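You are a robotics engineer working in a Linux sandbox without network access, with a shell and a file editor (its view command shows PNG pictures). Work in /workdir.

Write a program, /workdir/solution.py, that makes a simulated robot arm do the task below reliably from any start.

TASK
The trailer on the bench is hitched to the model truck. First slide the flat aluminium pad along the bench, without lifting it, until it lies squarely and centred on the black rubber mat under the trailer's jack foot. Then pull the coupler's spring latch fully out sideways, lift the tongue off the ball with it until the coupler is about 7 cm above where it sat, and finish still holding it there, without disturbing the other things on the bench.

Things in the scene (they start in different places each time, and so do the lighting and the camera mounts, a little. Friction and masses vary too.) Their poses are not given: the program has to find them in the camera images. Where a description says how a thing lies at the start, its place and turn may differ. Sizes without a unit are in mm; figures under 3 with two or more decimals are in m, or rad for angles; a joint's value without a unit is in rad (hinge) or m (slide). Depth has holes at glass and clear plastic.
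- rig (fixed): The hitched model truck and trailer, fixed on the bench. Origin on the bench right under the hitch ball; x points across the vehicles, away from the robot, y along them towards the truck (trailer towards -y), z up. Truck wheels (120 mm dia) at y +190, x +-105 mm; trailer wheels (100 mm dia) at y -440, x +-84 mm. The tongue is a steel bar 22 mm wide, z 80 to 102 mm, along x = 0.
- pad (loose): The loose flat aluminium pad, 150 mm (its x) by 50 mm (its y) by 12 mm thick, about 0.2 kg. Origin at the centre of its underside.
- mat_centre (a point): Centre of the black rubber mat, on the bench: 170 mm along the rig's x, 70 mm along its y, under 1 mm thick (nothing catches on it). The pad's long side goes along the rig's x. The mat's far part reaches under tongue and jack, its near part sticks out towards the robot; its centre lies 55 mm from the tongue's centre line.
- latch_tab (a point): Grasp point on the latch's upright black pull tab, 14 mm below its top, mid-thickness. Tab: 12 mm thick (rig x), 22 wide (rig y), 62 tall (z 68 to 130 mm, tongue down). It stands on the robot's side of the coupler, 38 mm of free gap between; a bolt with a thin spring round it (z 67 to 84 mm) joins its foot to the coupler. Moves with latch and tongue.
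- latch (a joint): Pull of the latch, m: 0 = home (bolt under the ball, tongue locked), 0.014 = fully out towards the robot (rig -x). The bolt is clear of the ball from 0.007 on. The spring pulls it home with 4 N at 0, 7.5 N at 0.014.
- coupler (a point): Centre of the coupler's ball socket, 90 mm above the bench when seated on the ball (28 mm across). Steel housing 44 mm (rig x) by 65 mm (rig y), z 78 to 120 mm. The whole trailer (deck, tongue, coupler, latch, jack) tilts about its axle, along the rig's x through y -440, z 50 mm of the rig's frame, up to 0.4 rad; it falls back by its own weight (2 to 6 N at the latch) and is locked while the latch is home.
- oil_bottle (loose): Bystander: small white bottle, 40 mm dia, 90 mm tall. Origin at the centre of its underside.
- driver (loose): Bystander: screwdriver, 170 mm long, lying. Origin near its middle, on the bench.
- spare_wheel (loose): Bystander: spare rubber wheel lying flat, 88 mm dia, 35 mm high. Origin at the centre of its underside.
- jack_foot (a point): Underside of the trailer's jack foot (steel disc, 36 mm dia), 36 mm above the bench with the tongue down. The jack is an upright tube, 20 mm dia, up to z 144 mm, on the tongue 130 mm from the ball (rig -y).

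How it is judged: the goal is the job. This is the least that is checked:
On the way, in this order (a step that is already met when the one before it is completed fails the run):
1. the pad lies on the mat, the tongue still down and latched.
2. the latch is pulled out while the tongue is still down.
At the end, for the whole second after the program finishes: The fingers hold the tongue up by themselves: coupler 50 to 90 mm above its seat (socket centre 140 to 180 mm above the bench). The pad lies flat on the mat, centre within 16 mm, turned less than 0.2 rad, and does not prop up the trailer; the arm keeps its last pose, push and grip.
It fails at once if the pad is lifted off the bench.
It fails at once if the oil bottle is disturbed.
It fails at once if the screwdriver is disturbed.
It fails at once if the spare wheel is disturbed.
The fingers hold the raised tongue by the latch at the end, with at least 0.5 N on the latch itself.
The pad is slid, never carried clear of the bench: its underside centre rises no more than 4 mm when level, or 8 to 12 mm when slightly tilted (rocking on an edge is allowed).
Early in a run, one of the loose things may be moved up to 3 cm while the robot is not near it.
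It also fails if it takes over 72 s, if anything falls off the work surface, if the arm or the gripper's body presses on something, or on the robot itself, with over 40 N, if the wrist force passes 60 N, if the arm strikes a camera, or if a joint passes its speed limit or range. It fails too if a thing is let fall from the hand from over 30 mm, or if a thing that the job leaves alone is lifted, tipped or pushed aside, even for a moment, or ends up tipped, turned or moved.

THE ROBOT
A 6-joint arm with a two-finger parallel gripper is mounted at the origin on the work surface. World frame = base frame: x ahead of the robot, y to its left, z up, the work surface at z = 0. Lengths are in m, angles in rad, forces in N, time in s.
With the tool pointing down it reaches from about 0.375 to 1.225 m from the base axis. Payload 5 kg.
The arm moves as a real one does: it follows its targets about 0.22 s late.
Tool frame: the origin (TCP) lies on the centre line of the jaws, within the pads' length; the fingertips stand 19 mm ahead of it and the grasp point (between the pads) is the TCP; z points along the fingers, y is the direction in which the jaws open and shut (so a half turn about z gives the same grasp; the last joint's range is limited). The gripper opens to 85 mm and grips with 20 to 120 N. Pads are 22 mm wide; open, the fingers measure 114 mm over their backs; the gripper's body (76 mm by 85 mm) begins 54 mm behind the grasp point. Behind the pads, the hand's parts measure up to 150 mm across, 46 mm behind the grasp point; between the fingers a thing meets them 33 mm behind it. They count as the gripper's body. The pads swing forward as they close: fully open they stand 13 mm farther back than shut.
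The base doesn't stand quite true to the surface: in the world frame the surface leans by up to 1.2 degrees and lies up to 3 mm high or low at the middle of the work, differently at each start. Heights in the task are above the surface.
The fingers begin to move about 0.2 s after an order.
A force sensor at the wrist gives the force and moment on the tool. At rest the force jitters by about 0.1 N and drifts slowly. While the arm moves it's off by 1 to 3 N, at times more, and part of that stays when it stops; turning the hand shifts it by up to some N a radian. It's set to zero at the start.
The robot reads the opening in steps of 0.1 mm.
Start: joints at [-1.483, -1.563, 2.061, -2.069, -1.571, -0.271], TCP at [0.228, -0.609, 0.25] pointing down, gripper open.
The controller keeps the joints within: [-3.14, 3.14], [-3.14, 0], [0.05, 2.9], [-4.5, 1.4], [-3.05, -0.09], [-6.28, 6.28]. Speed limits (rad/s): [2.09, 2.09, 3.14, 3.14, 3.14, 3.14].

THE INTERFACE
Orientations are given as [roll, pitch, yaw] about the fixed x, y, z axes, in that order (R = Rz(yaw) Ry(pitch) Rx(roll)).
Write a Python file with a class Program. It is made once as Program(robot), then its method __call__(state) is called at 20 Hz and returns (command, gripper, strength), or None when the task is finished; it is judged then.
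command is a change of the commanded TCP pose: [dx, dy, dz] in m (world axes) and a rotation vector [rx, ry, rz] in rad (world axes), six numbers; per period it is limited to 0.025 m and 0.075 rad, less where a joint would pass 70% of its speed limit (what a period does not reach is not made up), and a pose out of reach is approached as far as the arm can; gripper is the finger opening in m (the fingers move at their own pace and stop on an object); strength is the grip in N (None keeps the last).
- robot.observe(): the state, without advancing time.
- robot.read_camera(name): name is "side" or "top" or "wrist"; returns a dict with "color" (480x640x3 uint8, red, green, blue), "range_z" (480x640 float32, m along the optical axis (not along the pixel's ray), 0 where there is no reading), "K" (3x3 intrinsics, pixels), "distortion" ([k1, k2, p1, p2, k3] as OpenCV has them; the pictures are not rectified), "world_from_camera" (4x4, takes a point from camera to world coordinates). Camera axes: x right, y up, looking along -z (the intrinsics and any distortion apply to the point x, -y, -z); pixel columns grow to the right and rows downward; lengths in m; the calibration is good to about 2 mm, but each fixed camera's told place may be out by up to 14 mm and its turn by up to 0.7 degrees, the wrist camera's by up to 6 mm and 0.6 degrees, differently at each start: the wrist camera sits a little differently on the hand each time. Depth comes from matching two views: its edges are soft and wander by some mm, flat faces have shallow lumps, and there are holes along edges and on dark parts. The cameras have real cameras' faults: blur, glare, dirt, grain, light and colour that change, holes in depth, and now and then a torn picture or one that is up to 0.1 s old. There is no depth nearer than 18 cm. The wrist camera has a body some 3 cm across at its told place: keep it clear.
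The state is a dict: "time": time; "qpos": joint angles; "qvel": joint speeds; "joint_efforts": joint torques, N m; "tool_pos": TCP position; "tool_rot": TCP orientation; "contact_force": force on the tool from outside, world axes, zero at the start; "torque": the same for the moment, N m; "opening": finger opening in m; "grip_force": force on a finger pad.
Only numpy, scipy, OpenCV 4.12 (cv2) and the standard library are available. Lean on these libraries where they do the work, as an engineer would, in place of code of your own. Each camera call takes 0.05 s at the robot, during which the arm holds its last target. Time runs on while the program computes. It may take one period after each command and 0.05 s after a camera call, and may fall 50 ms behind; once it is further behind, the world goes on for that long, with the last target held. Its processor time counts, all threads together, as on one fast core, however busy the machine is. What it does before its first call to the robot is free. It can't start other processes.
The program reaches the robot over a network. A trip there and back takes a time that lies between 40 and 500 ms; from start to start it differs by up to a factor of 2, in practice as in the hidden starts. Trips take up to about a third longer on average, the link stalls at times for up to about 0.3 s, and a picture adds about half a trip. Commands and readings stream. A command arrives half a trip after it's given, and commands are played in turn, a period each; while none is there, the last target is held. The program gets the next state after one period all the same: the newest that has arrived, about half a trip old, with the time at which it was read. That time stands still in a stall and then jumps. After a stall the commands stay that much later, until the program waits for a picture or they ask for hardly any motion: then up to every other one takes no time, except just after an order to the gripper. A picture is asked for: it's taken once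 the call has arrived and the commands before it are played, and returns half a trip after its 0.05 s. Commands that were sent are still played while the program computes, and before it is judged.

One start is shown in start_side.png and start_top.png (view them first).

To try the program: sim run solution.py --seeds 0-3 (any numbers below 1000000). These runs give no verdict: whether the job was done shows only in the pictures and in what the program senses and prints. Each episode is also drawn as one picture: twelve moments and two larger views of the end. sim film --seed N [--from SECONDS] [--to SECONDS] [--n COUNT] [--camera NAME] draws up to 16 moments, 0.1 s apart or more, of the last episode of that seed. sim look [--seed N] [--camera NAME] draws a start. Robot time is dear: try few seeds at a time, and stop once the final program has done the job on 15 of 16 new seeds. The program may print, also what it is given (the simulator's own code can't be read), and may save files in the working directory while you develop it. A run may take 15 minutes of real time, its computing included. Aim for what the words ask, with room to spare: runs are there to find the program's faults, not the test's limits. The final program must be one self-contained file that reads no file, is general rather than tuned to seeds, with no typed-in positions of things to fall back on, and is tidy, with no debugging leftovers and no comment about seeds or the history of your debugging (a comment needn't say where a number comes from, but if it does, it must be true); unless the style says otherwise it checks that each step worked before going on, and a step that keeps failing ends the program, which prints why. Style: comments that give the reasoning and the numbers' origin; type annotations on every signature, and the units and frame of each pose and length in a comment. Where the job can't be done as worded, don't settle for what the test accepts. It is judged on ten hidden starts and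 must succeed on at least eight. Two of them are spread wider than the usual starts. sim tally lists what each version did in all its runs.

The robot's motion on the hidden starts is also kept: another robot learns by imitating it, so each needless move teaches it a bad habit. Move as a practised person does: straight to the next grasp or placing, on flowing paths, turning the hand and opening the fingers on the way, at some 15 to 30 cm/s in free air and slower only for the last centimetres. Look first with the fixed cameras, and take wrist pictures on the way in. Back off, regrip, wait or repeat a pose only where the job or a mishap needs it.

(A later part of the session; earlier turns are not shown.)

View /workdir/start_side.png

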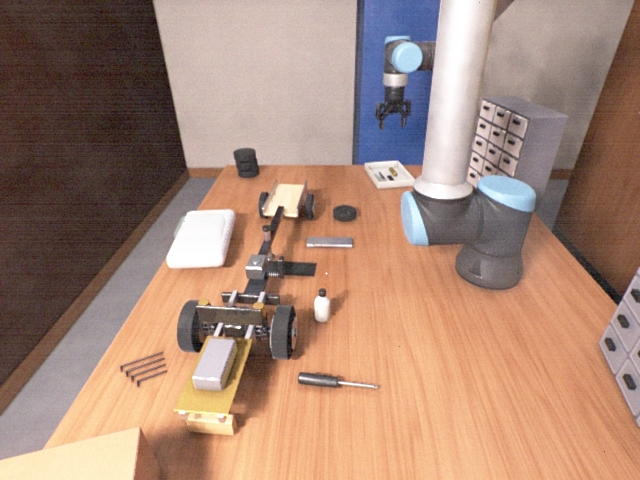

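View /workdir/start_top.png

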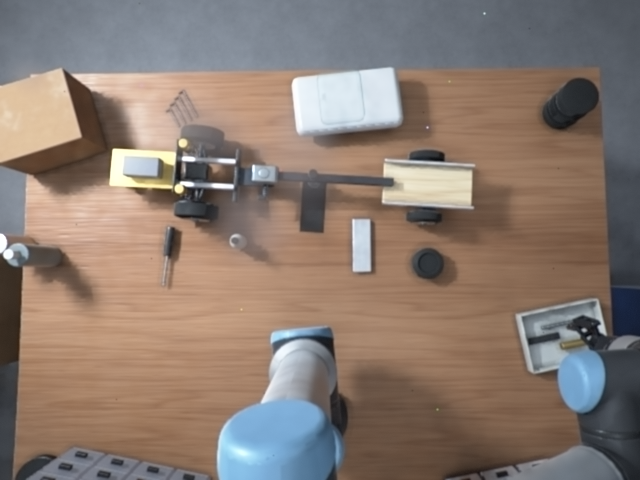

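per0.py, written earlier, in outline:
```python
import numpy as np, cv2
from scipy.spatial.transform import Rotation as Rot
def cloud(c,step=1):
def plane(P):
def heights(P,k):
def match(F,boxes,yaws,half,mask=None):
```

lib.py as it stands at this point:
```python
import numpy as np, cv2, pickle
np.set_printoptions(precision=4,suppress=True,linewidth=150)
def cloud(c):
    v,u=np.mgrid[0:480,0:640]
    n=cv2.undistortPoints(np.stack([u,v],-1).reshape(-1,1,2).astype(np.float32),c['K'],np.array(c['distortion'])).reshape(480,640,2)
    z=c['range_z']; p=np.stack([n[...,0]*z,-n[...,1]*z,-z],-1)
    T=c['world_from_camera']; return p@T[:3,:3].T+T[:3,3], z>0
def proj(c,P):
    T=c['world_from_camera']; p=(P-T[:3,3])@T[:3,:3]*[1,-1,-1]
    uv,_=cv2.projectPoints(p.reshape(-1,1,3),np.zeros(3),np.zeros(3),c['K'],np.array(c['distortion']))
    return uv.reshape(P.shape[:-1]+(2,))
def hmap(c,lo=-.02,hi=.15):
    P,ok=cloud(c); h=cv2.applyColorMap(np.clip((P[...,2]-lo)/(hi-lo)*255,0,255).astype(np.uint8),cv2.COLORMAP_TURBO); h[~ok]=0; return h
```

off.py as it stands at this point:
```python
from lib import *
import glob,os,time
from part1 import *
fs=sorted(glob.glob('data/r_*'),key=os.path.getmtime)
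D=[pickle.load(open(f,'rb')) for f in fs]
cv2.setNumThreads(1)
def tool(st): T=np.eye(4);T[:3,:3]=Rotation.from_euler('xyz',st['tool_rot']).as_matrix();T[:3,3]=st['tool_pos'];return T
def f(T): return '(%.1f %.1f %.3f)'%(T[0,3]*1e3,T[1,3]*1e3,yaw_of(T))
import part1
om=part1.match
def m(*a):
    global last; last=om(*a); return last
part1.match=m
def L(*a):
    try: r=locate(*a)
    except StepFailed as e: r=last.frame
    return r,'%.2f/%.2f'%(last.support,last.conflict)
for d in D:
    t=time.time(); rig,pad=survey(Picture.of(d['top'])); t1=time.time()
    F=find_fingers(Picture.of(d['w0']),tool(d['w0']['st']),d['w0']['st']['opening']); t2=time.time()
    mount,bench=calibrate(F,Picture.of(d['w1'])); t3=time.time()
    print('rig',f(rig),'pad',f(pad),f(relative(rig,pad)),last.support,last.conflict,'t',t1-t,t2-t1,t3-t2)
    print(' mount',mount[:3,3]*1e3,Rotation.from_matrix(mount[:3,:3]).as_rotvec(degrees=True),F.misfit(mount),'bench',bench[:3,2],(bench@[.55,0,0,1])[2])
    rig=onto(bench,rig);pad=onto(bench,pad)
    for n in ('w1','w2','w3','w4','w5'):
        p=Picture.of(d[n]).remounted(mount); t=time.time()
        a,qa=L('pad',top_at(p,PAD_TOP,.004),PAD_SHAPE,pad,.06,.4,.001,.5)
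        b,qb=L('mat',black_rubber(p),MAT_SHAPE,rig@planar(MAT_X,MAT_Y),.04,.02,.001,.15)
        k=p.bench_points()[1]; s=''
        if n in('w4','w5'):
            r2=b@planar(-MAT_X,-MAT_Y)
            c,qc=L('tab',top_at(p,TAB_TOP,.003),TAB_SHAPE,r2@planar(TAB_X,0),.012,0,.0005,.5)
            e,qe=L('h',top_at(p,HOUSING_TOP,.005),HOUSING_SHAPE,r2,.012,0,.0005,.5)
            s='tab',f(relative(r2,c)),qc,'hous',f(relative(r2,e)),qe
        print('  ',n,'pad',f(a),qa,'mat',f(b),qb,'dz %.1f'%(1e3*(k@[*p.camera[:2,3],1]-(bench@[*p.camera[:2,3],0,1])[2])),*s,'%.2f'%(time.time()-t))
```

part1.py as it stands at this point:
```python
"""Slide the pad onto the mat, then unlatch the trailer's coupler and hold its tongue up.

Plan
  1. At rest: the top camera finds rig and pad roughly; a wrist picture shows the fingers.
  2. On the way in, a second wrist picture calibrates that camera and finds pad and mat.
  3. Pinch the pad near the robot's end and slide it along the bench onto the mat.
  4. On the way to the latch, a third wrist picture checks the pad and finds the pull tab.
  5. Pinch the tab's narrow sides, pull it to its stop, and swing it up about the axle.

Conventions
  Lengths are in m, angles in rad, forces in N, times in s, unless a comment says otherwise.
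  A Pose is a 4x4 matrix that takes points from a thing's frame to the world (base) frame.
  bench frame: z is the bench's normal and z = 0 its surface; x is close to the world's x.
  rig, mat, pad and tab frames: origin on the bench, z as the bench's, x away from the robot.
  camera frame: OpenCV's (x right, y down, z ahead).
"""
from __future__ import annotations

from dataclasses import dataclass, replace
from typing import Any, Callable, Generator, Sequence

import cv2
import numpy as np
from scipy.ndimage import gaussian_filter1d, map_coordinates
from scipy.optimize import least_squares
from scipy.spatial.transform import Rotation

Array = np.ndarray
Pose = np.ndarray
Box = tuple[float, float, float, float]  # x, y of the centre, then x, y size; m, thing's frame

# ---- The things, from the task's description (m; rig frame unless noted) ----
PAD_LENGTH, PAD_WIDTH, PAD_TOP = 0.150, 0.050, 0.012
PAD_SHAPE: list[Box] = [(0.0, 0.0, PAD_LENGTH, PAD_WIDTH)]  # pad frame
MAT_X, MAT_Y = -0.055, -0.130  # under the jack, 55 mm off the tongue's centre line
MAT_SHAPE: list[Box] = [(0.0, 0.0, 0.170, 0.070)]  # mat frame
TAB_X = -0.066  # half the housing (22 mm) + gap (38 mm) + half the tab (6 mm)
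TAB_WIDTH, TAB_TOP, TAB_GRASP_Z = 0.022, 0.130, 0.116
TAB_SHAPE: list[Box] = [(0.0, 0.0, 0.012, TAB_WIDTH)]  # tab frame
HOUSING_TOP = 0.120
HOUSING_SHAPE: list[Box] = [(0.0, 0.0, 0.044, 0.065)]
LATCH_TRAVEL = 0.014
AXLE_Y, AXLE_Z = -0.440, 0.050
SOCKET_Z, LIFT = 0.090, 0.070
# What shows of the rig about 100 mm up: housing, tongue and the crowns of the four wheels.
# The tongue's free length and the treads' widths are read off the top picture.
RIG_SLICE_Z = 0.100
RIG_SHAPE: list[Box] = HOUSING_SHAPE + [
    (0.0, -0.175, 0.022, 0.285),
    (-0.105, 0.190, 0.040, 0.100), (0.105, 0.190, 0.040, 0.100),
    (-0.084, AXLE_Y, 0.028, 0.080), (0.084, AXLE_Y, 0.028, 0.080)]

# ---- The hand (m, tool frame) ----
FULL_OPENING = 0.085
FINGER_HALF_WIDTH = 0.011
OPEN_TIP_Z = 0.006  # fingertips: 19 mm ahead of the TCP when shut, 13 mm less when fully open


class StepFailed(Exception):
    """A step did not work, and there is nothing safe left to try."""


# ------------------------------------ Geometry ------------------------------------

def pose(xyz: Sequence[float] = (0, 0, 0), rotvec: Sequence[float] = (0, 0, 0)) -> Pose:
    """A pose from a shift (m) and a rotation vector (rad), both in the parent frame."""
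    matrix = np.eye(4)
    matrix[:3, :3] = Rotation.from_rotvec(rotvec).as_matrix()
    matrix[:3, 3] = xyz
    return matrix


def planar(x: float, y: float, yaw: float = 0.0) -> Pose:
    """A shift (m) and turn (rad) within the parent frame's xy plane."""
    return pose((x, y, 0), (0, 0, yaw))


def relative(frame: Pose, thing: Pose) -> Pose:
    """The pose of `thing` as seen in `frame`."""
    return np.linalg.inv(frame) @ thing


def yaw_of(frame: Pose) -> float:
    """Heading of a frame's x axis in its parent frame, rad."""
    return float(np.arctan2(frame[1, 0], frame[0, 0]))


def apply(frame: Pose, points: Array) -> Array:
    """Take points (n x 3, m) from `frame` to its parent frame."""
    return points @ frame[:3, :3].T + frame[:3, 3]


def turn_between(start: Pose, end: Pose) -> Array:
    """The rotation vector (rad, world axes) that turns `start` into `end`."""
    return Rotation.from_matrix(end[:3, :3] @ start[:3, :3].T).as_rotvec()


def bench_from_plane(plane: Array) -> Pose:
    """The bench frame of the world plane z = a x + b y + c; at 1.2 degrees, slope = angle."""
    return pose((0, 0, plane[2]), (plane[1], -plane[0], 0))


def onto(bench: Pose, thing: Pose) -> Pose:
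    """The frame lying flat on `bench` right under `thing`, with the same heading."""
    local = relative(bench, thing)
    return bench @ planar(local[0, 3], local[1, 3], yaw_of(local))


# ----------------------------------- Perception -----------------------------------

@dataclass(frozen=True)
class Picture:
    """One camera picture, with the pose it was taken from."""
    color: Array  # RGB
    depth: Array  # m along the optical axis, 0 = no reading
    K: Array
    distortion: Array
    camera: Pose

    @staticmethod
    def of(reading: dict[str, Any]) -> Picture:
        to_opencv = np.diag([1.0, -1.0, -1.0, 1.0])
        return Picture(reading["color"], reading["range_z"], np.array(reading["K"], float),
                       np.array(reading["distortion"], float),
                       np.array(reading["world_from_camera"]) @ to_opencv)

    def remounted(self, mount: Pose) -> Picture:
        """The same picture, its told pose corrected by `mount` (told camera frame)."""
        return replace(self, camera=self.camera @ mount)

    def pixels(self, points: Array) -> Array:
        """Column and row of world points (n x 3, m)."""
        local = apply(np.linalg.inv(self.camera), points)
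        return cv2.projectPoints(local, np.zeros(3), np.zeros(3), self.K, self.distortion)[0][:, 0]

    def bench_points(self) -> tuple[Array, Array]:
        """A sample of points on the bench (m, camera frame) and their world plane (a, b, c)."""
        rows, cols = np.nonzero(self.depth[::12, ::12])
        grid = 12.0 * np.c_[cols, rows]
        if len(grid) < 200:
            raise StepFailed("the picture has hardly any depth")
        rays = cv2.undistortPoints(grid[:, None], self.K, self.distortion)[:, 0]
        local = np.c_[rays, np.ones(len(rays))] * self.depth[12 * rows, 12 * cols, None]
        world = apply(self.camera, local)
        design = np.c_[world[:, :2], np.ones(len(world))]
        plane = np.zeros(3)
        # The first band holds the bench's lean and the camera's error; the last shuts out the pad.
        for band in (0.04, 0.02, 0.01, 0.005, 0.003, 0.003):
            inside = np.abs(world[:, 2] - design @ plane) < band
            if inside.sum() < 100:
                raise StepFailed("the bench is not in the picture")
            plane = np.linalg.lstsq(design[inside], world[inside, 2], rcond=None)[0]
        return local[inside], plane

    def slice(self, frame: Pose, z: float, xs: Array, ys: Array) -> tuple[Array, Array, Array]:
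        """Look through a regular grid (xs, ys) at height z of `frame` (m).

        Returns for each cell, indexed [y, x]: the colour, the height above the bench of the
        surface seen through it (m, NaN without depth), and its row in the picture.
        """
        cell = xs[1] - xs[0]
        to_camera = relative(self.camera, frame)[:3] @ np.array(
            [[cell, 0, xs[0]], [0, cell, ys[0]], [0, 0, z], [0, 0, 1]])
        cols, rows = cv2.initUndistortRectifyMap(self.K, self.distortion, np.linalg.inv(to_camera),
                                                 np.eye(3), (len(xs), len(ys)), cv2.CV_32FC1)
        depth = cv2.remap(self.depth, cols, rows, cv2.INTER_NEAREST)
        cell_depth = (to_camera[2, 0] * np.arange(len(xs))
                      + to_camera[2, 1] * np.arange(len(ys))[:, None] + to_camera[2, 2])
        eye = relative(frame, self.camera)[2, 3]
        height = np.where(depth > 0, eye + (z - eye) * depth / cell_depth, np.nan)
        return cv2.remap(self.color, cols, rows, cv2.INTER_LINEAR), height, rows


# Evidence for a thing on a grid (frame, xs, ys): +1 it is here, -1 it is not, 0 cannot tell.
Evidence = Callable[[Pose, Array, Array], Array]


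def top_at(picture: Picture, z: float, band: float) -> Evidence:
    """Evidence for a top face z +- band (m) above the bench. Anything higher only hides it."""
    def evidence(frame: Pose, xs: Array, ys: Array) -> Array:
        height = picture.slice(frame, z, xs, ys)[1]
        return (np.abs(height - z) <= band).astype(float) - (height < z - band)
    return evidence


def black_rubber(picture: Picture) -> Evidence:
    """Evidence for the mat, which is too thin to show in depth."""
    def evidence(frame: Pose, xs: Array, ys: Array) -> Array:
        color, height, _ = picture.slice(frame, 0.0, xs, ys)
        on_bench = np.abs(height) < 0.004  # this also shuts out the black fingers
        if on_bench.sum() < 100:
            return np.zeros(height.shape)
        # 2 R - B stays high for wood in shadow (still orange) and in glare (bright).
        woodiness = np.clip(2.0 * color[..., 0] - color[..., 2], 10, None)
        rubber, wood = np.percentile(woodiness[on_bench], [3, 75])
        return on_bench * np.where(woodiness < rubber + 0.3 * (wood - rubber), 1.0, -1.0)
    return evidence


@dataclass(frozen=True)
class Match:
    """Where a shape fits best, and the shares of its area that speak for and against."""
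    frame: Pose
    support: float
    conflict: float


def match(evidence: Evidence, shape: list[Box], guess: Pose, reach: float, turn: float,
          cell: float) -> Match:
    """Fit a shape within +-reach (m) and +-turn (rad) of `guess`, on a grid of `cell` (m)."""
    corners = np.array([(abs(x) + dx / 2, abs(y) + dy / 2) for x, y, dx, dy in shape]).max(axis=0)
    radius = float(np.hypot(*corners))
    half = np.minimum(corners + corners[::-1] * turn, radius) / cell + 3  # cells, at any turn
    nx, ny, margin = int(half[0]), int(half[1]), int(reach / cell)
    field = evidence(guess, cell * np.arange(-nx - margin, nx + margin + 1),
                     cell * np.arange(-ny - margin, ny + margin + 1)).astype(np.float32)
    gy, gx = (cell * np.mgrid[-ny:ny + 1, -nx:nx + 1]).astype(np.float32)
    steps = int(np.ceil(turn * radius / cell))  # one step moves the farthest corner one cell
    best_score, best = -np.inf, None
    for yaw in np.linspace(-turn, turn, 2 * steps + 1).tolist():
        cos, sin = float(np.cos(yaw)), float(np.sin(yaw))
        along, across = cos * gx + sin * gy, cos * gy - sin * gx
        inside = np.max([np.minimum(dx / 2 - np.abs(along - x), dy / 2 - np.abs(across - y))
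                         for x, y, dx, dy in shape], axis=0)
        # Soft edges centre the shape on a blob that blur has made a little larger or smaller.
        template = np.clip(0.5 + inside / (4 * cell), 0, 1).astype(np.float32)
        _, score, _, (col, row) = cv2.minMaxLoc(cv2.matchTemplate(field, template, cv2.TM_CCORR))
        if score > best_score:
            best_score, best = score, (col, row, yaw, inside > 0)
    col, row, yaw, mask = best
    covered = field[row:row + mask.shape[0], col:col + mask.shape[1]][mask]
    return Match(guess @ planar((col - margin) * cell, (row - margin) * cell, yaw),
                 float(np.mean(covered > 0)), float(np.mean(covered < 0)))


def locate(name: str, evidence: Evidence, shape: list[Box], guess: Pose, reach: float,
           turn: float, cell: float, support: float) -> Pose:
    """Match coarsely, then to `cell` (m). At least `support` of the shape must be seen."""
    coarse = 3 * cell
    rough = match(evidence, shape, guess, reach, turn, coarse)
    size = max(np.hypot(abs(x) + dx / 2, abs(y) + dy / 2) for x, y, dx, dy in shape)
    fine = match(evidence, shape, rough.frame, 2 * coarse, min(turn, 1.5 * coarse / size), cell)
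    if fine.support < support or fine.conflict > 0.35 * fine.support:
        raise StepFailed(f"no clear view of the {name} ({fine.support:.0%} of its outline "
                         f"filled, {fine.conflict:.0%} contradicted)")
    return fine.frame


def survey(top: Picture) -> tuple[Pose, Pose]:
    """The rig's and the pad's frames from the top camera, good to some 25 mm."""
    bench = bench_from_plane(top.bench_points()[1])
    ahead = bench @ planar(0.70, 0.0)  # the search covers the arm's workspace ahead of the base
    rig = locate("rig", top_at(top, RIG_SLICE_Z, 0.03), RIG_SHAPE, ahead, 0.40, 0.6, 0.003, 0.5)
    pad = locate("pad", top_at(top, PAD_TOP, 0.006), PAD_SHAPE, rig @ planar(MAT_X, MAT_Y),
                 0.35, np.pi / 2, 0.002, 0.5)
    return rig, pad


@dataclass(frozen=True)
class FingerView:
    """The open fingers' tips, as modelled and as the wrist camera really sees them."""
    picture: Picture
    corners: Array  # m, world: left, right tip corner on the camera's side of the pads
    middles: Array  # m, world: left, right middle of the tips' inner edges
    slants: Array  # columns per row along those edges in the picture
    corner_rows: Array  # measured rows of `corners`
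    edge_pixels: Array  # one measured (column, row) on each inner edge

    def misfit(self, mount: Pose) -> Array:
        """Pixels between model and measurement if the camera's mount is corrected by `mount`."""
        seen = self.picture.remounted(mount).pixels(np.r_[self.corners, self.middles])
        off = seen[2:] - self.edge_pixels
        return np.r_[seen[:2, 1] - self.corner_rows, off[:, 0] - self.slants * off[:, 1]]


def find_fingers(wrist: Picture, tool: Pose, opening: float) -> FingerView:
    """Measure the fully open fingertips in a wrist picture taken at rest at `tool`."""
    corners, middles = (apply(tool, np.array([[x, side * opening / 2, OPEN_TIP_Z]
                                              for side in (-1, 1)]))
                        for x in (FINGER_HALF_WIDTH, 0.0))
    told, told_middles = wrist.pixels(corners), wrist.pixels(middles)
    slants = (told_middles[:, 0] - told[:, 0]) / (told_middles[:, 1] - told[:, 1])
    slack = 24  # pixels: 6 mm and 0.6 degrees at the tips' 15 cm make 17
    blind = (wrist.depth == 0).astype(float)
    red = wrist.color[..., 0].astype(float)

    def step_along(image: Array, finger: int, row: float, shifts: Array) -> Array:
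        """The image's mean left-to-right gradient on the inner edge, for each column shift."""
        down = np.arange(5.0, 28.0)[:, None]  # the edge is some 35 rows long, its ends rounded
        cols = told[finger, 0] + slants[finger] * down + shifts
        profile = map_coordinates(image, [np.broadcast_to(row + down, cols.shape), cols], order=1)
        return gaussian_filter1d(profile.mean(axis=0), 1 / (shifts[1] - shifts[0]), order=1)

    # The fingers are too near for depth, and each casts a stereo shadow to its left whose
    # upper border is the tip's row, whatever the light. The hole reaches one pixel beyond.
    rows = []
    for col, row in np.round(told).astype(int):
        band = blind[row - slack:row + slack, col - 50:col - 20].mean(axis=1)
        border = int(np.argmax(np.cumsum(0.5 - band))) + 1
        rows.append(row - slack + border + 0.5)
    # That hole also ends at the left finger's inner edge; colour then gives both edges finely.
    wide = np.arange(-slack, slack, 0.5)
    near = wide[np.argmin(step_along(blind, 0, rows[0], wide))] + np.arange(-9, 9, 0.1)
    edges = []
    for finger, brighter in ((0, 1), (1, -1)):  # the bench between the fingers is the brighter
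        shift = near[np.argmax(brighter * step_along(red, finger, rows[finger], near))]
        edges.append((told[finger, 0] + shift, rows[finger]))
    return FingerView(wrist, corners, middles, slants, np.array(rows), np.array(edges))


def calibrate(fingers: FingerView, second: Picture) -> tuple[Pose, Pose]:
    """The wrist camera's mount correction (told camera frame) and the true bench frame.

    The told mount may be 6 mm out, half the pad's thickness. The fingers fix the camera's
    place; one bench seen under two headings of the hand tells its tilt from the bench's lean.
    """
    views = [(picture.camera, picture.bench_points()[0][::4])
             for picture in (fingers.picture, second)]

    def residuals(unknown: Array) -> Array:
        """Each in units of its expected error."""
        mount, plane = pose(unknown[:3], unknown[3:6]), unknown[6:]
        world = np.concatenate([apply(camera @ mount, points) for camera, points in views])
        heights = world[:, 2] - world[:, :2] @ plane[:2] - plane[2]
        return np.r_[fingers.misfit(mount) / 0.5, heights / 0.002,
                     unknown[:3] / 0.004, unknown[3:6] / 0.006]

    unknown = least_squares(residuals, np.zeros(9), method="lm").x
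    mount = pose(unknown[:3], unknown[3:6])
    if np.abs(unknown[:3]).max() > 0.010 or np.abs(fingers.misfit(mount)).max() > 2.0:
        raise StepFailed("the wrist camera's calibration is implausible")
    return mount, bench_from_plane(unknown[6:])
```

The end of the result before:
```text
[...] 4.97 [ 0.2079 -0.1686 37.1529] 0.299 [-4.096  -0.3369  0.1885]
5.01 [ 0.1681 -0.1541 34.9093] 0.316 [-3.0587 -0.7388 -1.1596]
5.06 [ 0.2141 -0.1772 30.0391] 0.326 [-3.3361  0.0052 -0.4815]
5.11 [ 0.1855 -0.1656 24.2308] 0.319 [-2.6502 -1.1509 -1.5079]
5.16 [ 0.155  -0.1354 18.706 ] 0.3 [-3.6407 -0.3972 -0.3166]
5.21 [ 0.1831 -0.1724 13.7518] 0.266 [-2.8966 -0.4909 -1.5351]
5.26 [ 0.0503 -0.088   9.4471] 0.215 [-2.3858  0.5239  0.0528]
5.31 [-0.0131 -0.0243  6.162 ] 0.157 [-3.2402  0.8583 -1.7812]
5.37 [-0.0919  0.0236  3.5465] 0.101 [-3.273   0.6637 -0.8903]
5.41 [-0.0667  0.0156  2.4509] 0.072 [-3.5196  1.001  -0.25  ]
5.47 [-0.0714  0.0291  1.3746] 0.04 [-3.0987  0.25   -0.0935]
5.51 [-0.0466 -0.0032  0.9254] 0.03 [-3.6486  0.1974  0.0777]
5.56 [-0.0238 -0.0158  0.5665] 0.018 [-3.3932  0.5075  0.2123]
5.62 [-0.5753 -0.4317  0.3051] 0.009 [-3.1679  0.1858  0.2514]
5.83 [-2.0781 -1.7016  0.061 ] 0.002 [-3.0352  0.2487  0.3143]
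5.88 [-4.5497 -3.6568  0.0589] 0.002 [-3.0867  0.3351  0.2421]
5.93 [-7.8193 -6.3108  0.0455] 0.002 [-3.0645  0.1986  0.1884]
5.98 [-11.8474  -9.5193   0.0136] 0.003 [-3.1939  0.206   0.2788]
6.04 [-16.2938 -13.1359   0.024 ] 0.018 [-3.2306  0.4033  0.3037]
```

```bash
cd /workdir; cat > off2.py <<'E'
exec(open('off.py').read().split('for d in D:')[0])
rows=[]
for d in D:
    rig,pad=survey(Picture.of(d['top']))
    F=find_fingers(Picture.of(d['w0']),tool(d['w0']['st']),d['w0']['st']['opening'])
    mount,bench=calibrate(F,Picture.of(d['w1'])); rig=onto(bench,rig)
    c,_=L('tab',top_at(Picture.of(d['w5']).remounted(mount),TAB_TOP,.003),TAB_SHAPE,rig@planar(TAB_X,0),.03,0,.001,.5)
    mat=c@planar(MAT_X-TAB_X,MAT_Y); row=[]
    for n in ('w1','w4'):
        p=Picture.of(d[n]).remounted(mount); xs=np.arange(-130,131)*.001; ys=np.arange(-80,81)*.001
        col,h,_=p.slice(mat,0,xs,ys); e=black_rubber(p)(mat,xs,ys)
        col=col[...,::-1].copy(); w=np.clip((2.*col[...,2]-col[...,0])*.7,0,255).astype(np.uint8)
        ims=[col,cv2.cvtColor(w,8),cv2.cvtColor((e*127+128).astype(np.uint8),8)]
        for i in ims[::2]: cv2.rectangle(i,(45,45),(215,115),(0,255,0),1)
        row+=ims
    rows.append(np.hstack(row))
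cv2.imwrite('m.png',np.vstack(rows))
E
python3 off2.py
```

View /workdir/m.png

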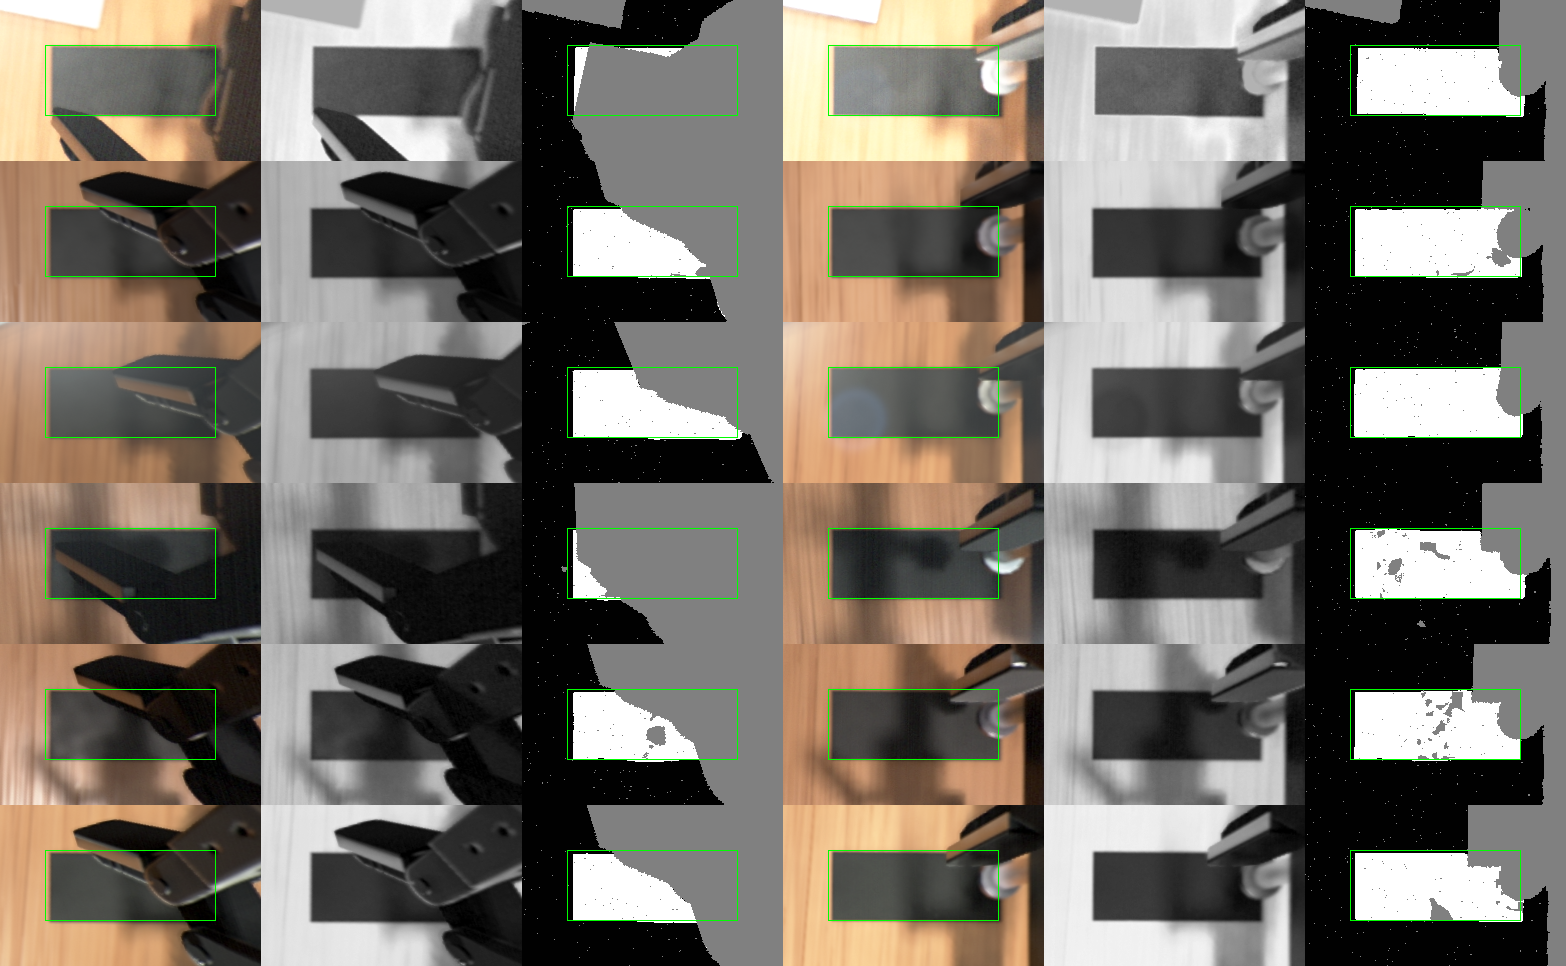

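```bash
cd /workdir; python3 - <<'E'
s=open('part1.py').read()
a=s.index('def black_rubber'); b=s.index('@dataclass(frozen=True)\nclass Match')
s=s[:a]+'''def black_rubber(picture: Picture, around: Pose, finger_row: float) -> Evidence:
    """Evidence for the mat, too thin to show in depth, which lies near the frame `around`."""
    def woodiness(frame: Pose, xs: Array, ys: Array) -> Array:
        """2 R - B: high for wood even in shadow (still orange) or glare; NaN off the bench."""
        color, height, rows = picture.slice(frame, 0.0, xs, ys)
        # Black rubber may have holes in depth, but so have the fingers, from `finger_row` down.
        on_bench = (np.abs(height) < 0.004) | (np.isnan(height) & (rows > 0) & (rows < finger_row))
        return np.where(on_bench, 2.0 * color[..., 0] - color[..., 2], np.nan)

    span = np.arange(-0.12, 0.12, 0.003)
    sample = woodiness(around, span, span)
    if np.isfinite(sample).sum() < 100:
        raise StepFailed("the bench around the mat is hidden")
    rubber, wood = np.nanpercentile(sample, [4, 70])
    threshold = rubber + 0.35 * (wood - rubber)  # below half way, to keep shadows out
    return lambda frame, xs, ys: np.nan_to_num(np.sign(threshold - woodiness(frame, xs, ys)))


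'''+s[b:]
open('part1.py','w').write(s)
E
cat > off2.py <<'E'
exec(open('off.py').read().split('for d in D:')[0])
import per0
rows=[]
for d in D:
    rig,pad=survey(Picture.of(d['top']))
    F=find_fingers(Picture.of(d['w0']),tool(d['w0']['st']),d['w0']['st']['opening'])
    mount,bench=calibrate(F,Picture.of(d['w1'])); rig=onto(bench,rig); g=rig@planar(MAT_X,MAT_Y)
    print('top yaw %.3f'%yaw_of(rig))
    for n in ('w1','w2','w3','w5','w4'):
        p=Picture.of(d[n]).remounted(mount)
        b,qb=L('mat',black_rubber(p,g,F.corner_rows.min()-8),MAT_SHAPE,g,.04,.03,.001,.15); print(n,f(b),qb)
    r2=b@planar(-MAT_X,-MAT_Y); p=Picture.of(d['w5']).remounted(mount)
    c,qc=L('tab',top_at(p,TAB_TOP,.003),TAB_SHAPE,r2@planar(TAB_X,0),.012,0,.0005,.5); print('tab',f(relative(r2,c)),qc)
    xs=np.arange(-200,100)*.00025;ys=np.arange(-120,120)*.00025
    col,h,_=p.slice(r2@planar(TAB_X,0),TAB_TOP,xs,ys); col=(255*(col[...,::-1]/255)**.6).astype(np.uint8); cv2.rectangle(col,(176,76),(224,164),(0,255,0),1)
    hm=cv2.applyColorMap(np.nan_to_num(np.clip((h-.1)/.04*255,0,255)).astype(np.uint8),cv2.COLORMAP_TURBO); cv2.rectangle(hm,(176,76),(224,164),(255,255,255),1)
    c5=dict(d['w5']); c5['world_from_camera']=relative(r2,p.camera)@np.diag([1,-1,-1,1.]); P=per0.cloud(c5)
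    im=np.full((240,480,3),255,np.uint8); Q=P[(abs(P[:,1])<.008)]
    for x,y,z in Q:
        u,v=int((x+.09)*4000),int((.14-z)*4000)
        if 0<=u<480 and 0<=v<240: im[v,u]=0
    cv2.rectangle(im,(72,40),(120,288),(0,0,255),1); cv2.rectangle(im,(272,80),(448,248),(0,0,255),1)
    im2=np.full((240,240,3),255,np.uint8); Q=P[(abs(P[:,0]+.068)<.012)]
    for x,y,z in Q:
        u,v=int((y+.03)*4000),int((.14-z)*4000)
        if 0<=u<240 and 0<=v<240: im2[v,u]=0
    cv2.rectangle(im2,(76,40),(164,288),(0,0,255),1)
    rows.append(np.hstack([col,hm,im,im2]))
cv2.imwrite('m.png',np.vstack(rows))
E
python3 off2.py
```

View /workdir/m.png

```text
top yaw -0.094
w1 (539.9 -44.9 -0.094) 0.06/0.00
w2 (528.2 -43.0 -0.064) 0.00/0.00
w3 (538.9 -44.8 -0.074) 0.90/0.03
w5 (538.8 -45.8 -0.074) 0.86/0.06
w4 (538.8 -45.8 -0.084) 0.85/0.04
tab (-70.5 -0.0 -0.000) 0.94/0.03
top yaw 0.006
w1 (566.8 -14.3 0.016) 0.57/0.01
w2 (567.7 -16.2 -0.024) 0.39/0.01
w3 (565.7 -14.3 0.006) 0.81/0.01
w5 (564.7 -14.3 0.006) 0.89/0.01
w4 (564.7 -14.3 0.006) 0.88/0.01
tab (-69.0 -1.0 -0.000) 0.92/0.03
top yaw -0.071
w1 (602.8 -47.3 -0.061) 0.65/0.01
w2 (602.7 -48.3 -0.071) 0.46/0.00
w3 (601.7 -48.3 -0.071) 0.91/0.02
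w5 (600.7 -48.2 -0.071) 0.89/0.02
w4 (600.7 -48.2 -0.071) 0.89/0.02
tab (-69.0 -1.0 0.000) 0.87/0.02
top yaw 0.065
w1 (649.3 -63.4 0.095) 0.09/0.00
w2 (650.1 -61.2 0.125) 0.05/0.00
w3 (649.4 -65.3 0.065) 0.89/0.03
w5 (648.4 -65.4 0.065) 0.90/0.02
w4 (649.4 -65.3 0.065) 0.86/0.01
tab (-71.0 -0.5 0.000) 0.94/0.01
top yaw -0.047
w1 (575.3 69.7 -0.037) 0.51/0.01
w2 (577.2 68.6 -0.027) 0.28/0.07
w3 (574.3 69.7 -0.037) 0.73/0.01
w5 (574.3 68.7 -0.047) 0.85/0.02
w4 (573.3 68.8 -0.047) 0.85/0.03
tab (-69.5 -0.5 -0.000) 0.93/0.03
top yaw -0.076
w1 (556.1 -65.2 -0.076) 0.53/0.00
w2 (557.1 -66.3 -0.076) 0.33/0.00
w3 (555.1 -65.2 -0.076) 0.78/0.01
w5 (555.1 -66.2 -0.076) 0.86/0.01
w4 (555.1 -66.2 -0.076) 0.84/0.01
tab (-70.5 0.0 -0.000) 0.97/0.01
```

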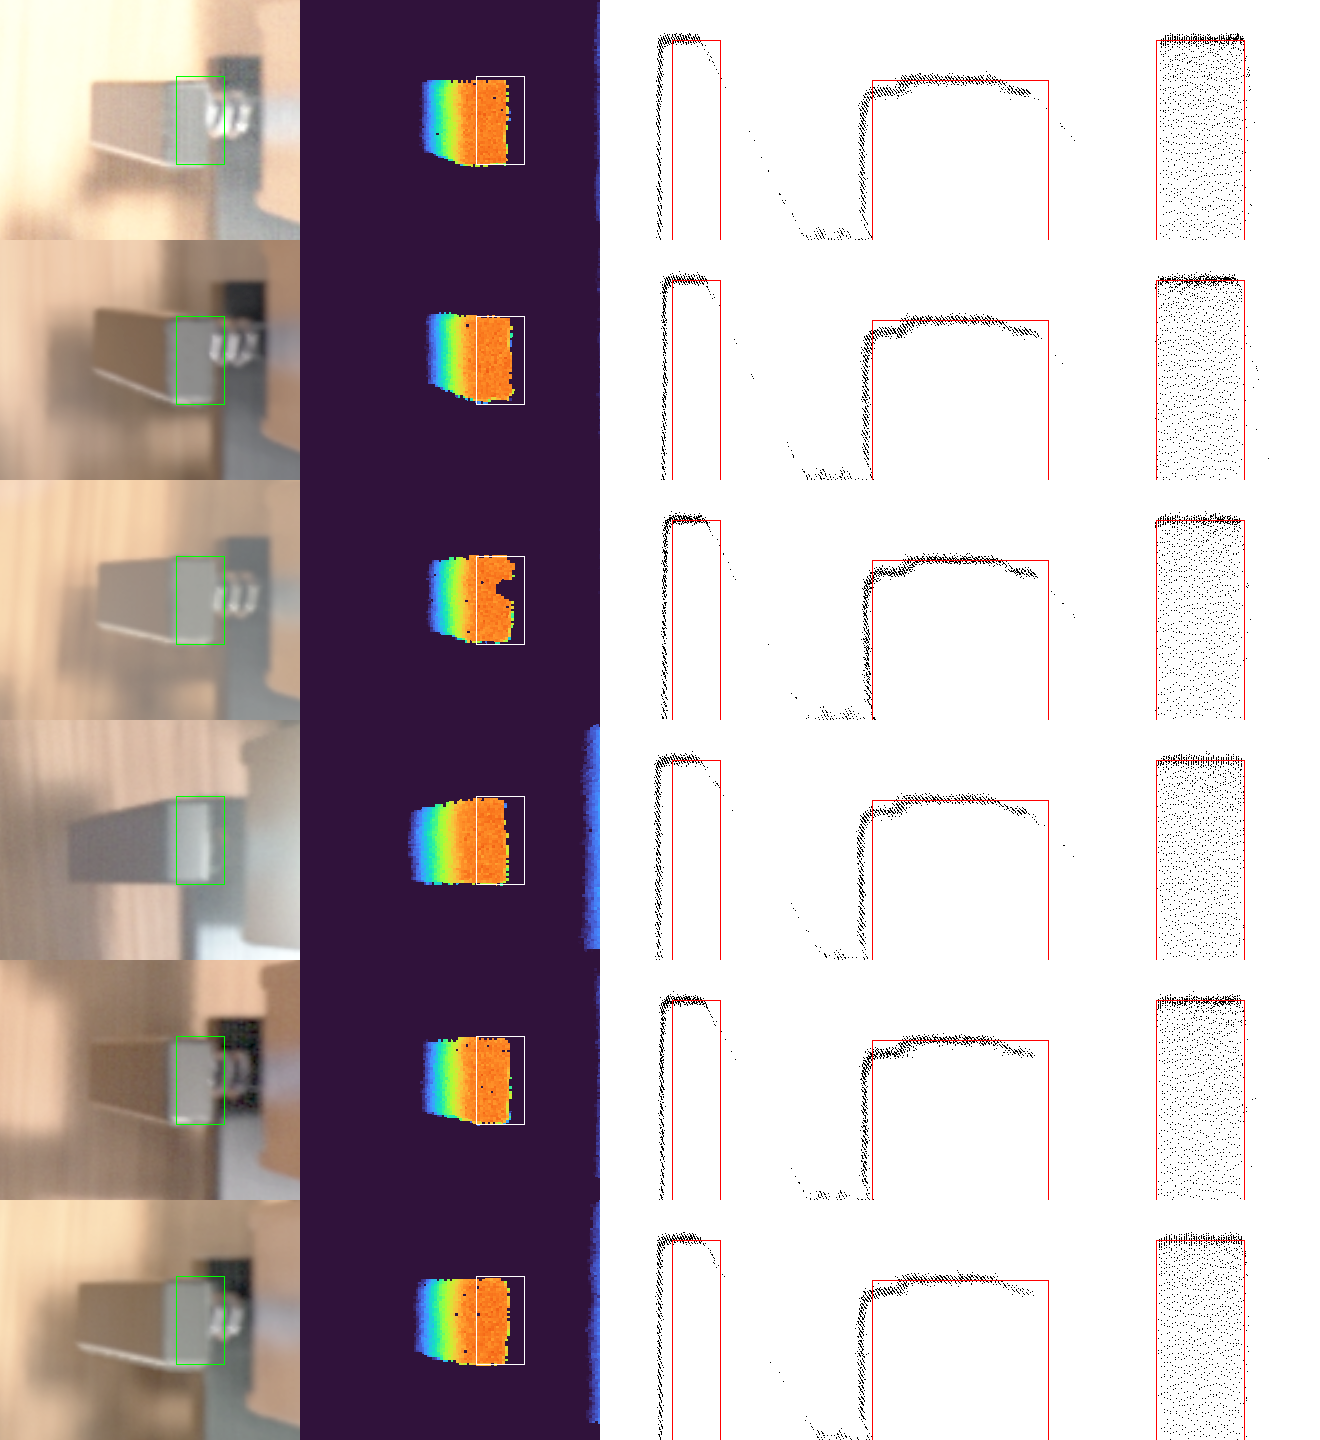

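```bash
cd /workdir; cat > part2.py <<'E'


# ------------------------------------- Motion -------------------------------------

PERIOD = 0.05
FREE_SPEED = 0.28
ACCELERATION = 0.7
TURN_SPEED = 1.0
SLIDE_SPEED = 0.14
CLOSE_SPEED, CLOSE_RANGE = 0.04, 0.020

TIP_Z_ON_PAD = 0.016
PAD_GRASP_Z = TIP_Z_ON_PAD + 0.003
PAD_OPENING, PAD_GRIP = 0.075, 40.0
TAB_OPENING, TAB_GRIP = 0.050, 70.0
TRIES = 3

Order = tuple[Array, float, float]
Steps = Generator[Order, None, Any]


def hand_over(frame: Pose, x: float, y: float, z: float) -> Pose:
    return frame @ pose((x, y, z), (0, np.pi, 0))


def travel_shares(length: float, speed: float, gentle: bool) -> list[float]:
    done, velocity, shares = 0.0, 0.0, []
    while done < length:
        left = length - done
        limits = [speed, velocity + ACCELERATION * PERIOD,
                  np.sqrt(2 * ACCELERATION * left + (ACCELERATION * PERIOD / 2) ** 2) - ACCELERATION * PERIOD / 2]
        if gentle:
            limits.append(np.sqrt(CLOSE_SPEED ** 2 + ACCELERATION * max(left - CLOSE_RANGE, 0)))
        velocity = max(min(limits), 0.004)
        done = min(done + velocity * PERIOD, length)
        shares.append(done / length)
    return shares


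def curve(start: Pose, end: Pose, speed: float, via: Sequence[Array] = (), gentle: bool = False, turned_by: float = 1.0) -> list[Pose]:
    from scipy.interpolate import BPoly
    points = BPoly(np.array([start[:3, 3], *via, end[:3, 3]])[:, None], [0, 1])(np.linspace(0, 1, 200))
    arc = np.r_[0, np.cumsum(np.linalg.norm(np.diff(points, axis=0), axis=1))]
    turn = turn_between(start, end)
    length = max(arc[-1], 1.5 * np.linalg.norm(turn) / turned_by * speed / TURN_SPEED, 1e-4)
    poses = []
    for share in travel_shares(length, speed, gentle):
        u = min(share / turned_by, 1.0)
        step = pose(rotvec=turn * (u if turned_by == 1 else u * u * (3 - 2 * u))) @ start
        step[:3, 3] = [np.interp(share * arc[-1], arc, axis) for axis in points.T]
        poses.append(step)
    return poses


class Program:
    def __init__(self, robot: Any) -> None:
        cv2.setNumThreads(1)
        self.robot = robot
        self.opening, self.grip = FULL_OPENING, PAD_GRIP
        self.steps = self.job()

    def __call__(self, state):
        self.state = state
        try:
            return next(self.steps, None)
        except StepFailed as why:
            print(f"Stopped: {why}")
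            return None

    @property
    def tool(self):
        return pose(self.state["tool_pos"], Rotation.from_euler("xyz", self.state["tool_rot"]).as_rotvec())

    @property
    def force(self):
        return np.array(self.state["contact_force"])

    def order(self, target):
        change = np.r_[target[:3, 3] - self.target[:3, 3], turn_between(self.target, target)]
        self.target = target
        return change, self.opening, self.grip

    def follow(self, path):
        for p in path:
            yield self.order(p)

    def hold(self, seconds):
        for _ in range(round(seconds / PERIOD)):
            yield self.order(self.target)

    def settle(self, within):
        for _ in range(30):
            if np.linalg.norm(self.tool[:3, 3] - self.target[:3, 3]) < within:
                return
            yield self.order(self.target)
        raise StepFailed("arm did not arrive")

    def picture(self, name):
        return Picture.of(self.robot.read_camera(name))

    def pinch(self, width, grip):
        self.opening, self.grip = 0.0, grip
        yield from self.hold(1.2)

    def job(self):
        self.target = self.tool
        rig, pad = survey(self.picture("top"))
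        fingers = find_fingers(self.picture("wrist"), self.tool, self.state["opening"])
        local = relative(rig, pad)
        look = hand_over(rig, local[0, 3] - 0.045, local[1, 3] - 0.07, 0.22)
        self.mark('go')
        yield from self.follow(curve(self.target, look, FREE_SPEED))
        yield from self.settle(0.003)
        p = self.picture("wrist")
        mount, bench = calibrate(fingers, p)
        p = p.remounted(mount)
        pad = locate('pad', top_at(p, PAD_TOP, .004), PAD_SHAPE, onto(bench, pad), .06, .5, .001, .4)
        g = onto(bench, rig) @ planar(MAT_X, MAT_Y)
        mat = locate('mat', black_rubber(p, g, fingers.corner_rows.min() - 8), MAT_SHAPE, g, .04, .02, .001, .2)
        grasp = hand_over(pad, -0.035, 0, PAD_GRASP_Z)
        up = bench[:3, 2]
        self.opening = PAD_OPENING
        self.mark('down')
        yield from self.follow(curve(self.target, grasp, FREE_SPEED, [grasp[:3, 3] + 0.13 * up, grasp[:3, 3] + 0.10 * up], True, 0.7))
        yield from self.settle(0.001)
        self.mark('touch')
        yield from self.hold(.3)
        f0 = self.force
        for i in range(200):
            yield self.order(pose(-up * 0.00012) @ self.target)
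            if (self.force - f0)[2] > 8: break
        yield from self.hold(.6)
        self.mark('touched'); print('cmd z', relative(bench, self.target)[2, 3], 'z', relative(bench, self.tool)[2, 3], self.force - f0, self.state['opening'])
        yield from self.follow(curve(self.target, grasp, .05))
        yield from self.settle(0.001)
        self.mark('pinch')
        yield from self.pinch(PAD_WIDTH, PAD_GRIP)
        self.mark('slide')
        yield from self.follow(curve(self.target, hand_over(mat, -.035, 0, PAD_GRASP_Z), SLIDE_SPEED))
        yield from self.settle(0.001)
        self.mark('open')
        self.opening = 0.07
        yield from self.hold(.5)
        rig = mat @ planar(-MAT_X, -MAT_Y)
        look = hand_over(rig, TAB_X - .005, -0.005, 0.195)
        self.mark('rise')
        yield from self.follow(curve(self.target, look, FREE_SPEED, [self.target[:3, 3] + 0.19 * up]))
        yield from self.settle(0.003)
        p = self.picture("wrist").remounted(mount)
        pad = locate('pad', top_at(p, PAD_TOP, .004), PAD_SHAPE, mat, .04, .3, .001, .4)
        tab = locate('tab', top_at(p, TAB_TOP, .003), TAB_SHAPE, rig @ planar(TAB_X, 0), .012, 0, .0005, .4)
        print('pad on mat', relative(mat, pad)[:2, 3], yaw_of(relative(mat, pad)), 'tab', relative(rig, tab)[:2, 3])
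        self.opening = TAB_OPENING
        self.mark('down2')
        yield from self.follow(curve(self.target, hand_over(tab, 0, 0, TAB_GRASP_Z), FREE_SPEED, gentle=True))
        yield from self.settle(0.001)
        self.mark('pinch2')
        yield from self.pinch(TAB_WIDTH, TAB_GRIP)
        self.mark('pull')
        yield from self.follow(curve(self.target, hand_over(tab, -.012, 0, TAB_GRASP_Z), .03))
        for i in range(30):
            yield self.order(pose(-tab[:3, 0] * 0.0001) @ self.target)
        yield from self.hold(.5)
        self.mark('lift')
        axle = tab @ pose((0, AXLE_Y, AXLE_Z)); held = relative(axle, self.target)
        for s in travel_shares(.07, .07, False):
            yield self.order(axle @ pose(rotvec=(0.162 * s, 0, 0)) @ held)
        yield from self.hold(1)
        self.mark('end')
E
cat > dev.py <<'E'


import pickle as _pk
_Base = Program
class _Rob:
    def __init__(s, r): s.r = r; s.pics = []
    def observe(s): return s.r.observe()
    def read_camera(s, n):
        c = s.r.read_camera(n); s.pics.append((n, c, s.r.observe())); return c
class Program(_Base):
    def __init__(s, robot):
        super().__init__(_Rob(robot)); s.log = []; s.tag = ''
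    def mark(s, t): s.tag = t
    def __call__(s, st):
        r = super().__call__(st)
        g = s.steps; names = []
        while g is not None and getattr(g, 'gi_frame', None) is not None:
            names.append(g.gi_code.co_name); g = g.gi_yieldfrom
        s.log.append((s.tag or '.'.join(names[1:]), st, s.target.copy(), s.opening))
        if r is None:
            import time, os
            _pk.dump({'log': s.log, 'pics': s.robot.pics, 'vars': {k: v for k, v in vars(s).items() if isinstance(v, np.ndarray)}}, open('data/t_%d.pkl' % (s.robot.pics[0][1]['color'].sum() % 1000000), 'wb'))
            print('id', s.robot.pics[0][1]['color'].sum() % 1000000)
        return r
E
cat part1.py part2.py dev.py > t.py; sim run t.py --seeds 0-1
cat > show.py <<'E'
from lib import *
import sys
d=pickle.load(open('data/t_%s.pkl'%sys.argv[1],'rb'))
for tag,st,T,o in d['log']:
    if len(sys.argv)>2 and not any(k in tag for k in sys.argv[2:]): continue
    print('%-8s %.2f'%(tag,st['time']),'cmd %7.1f %7.1f %6.1f'%tuple(T[:3,3]*1e3),'err %6.2f %6.2f %6.2f'%tuple((st['tool_pos']-T[:3,3])*1e3),'F %5.1f %5.1f %5.1f'%tuple(st['contact_force']),'o %.1f g %.0f'%(st['opening']*1e3,st['grip_force']))
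E
```

```text
seed 0: stopped at 10.42 s: the force at the wrist passed 60 N (10.42 s, 0.09 s of it while the program computed)
  peaks (forces smoothed over 0.04 s; joint_speed as a share of its limit): {'wrist_N': 60.78, 'joint_speed': 0.3}
seed 1: ran (25.3 s, 0.11 s of it while the program computed)
  peaks (forces smoothed over 0.04 s; joint_speed as a share of its limit): {'wrist_N': 42.45, 'joint_speed': 0.3}
  printed:
    cmd z 0.009400000000000013 z 0.009997099962241327 [-15.25524841   9.25543319  38.43051864] 0.075088
    pad on mat [-1.11022302e-16  1.00000000e-03] 0.011384199576606172 tab [-0.074   0.0015]
    id 975173
seed 0 drawn, picture: /workdir/pics/film_9_0.png
seed 1 drawn, picture: /workdir/pics/film_9_1.png
2 run
```

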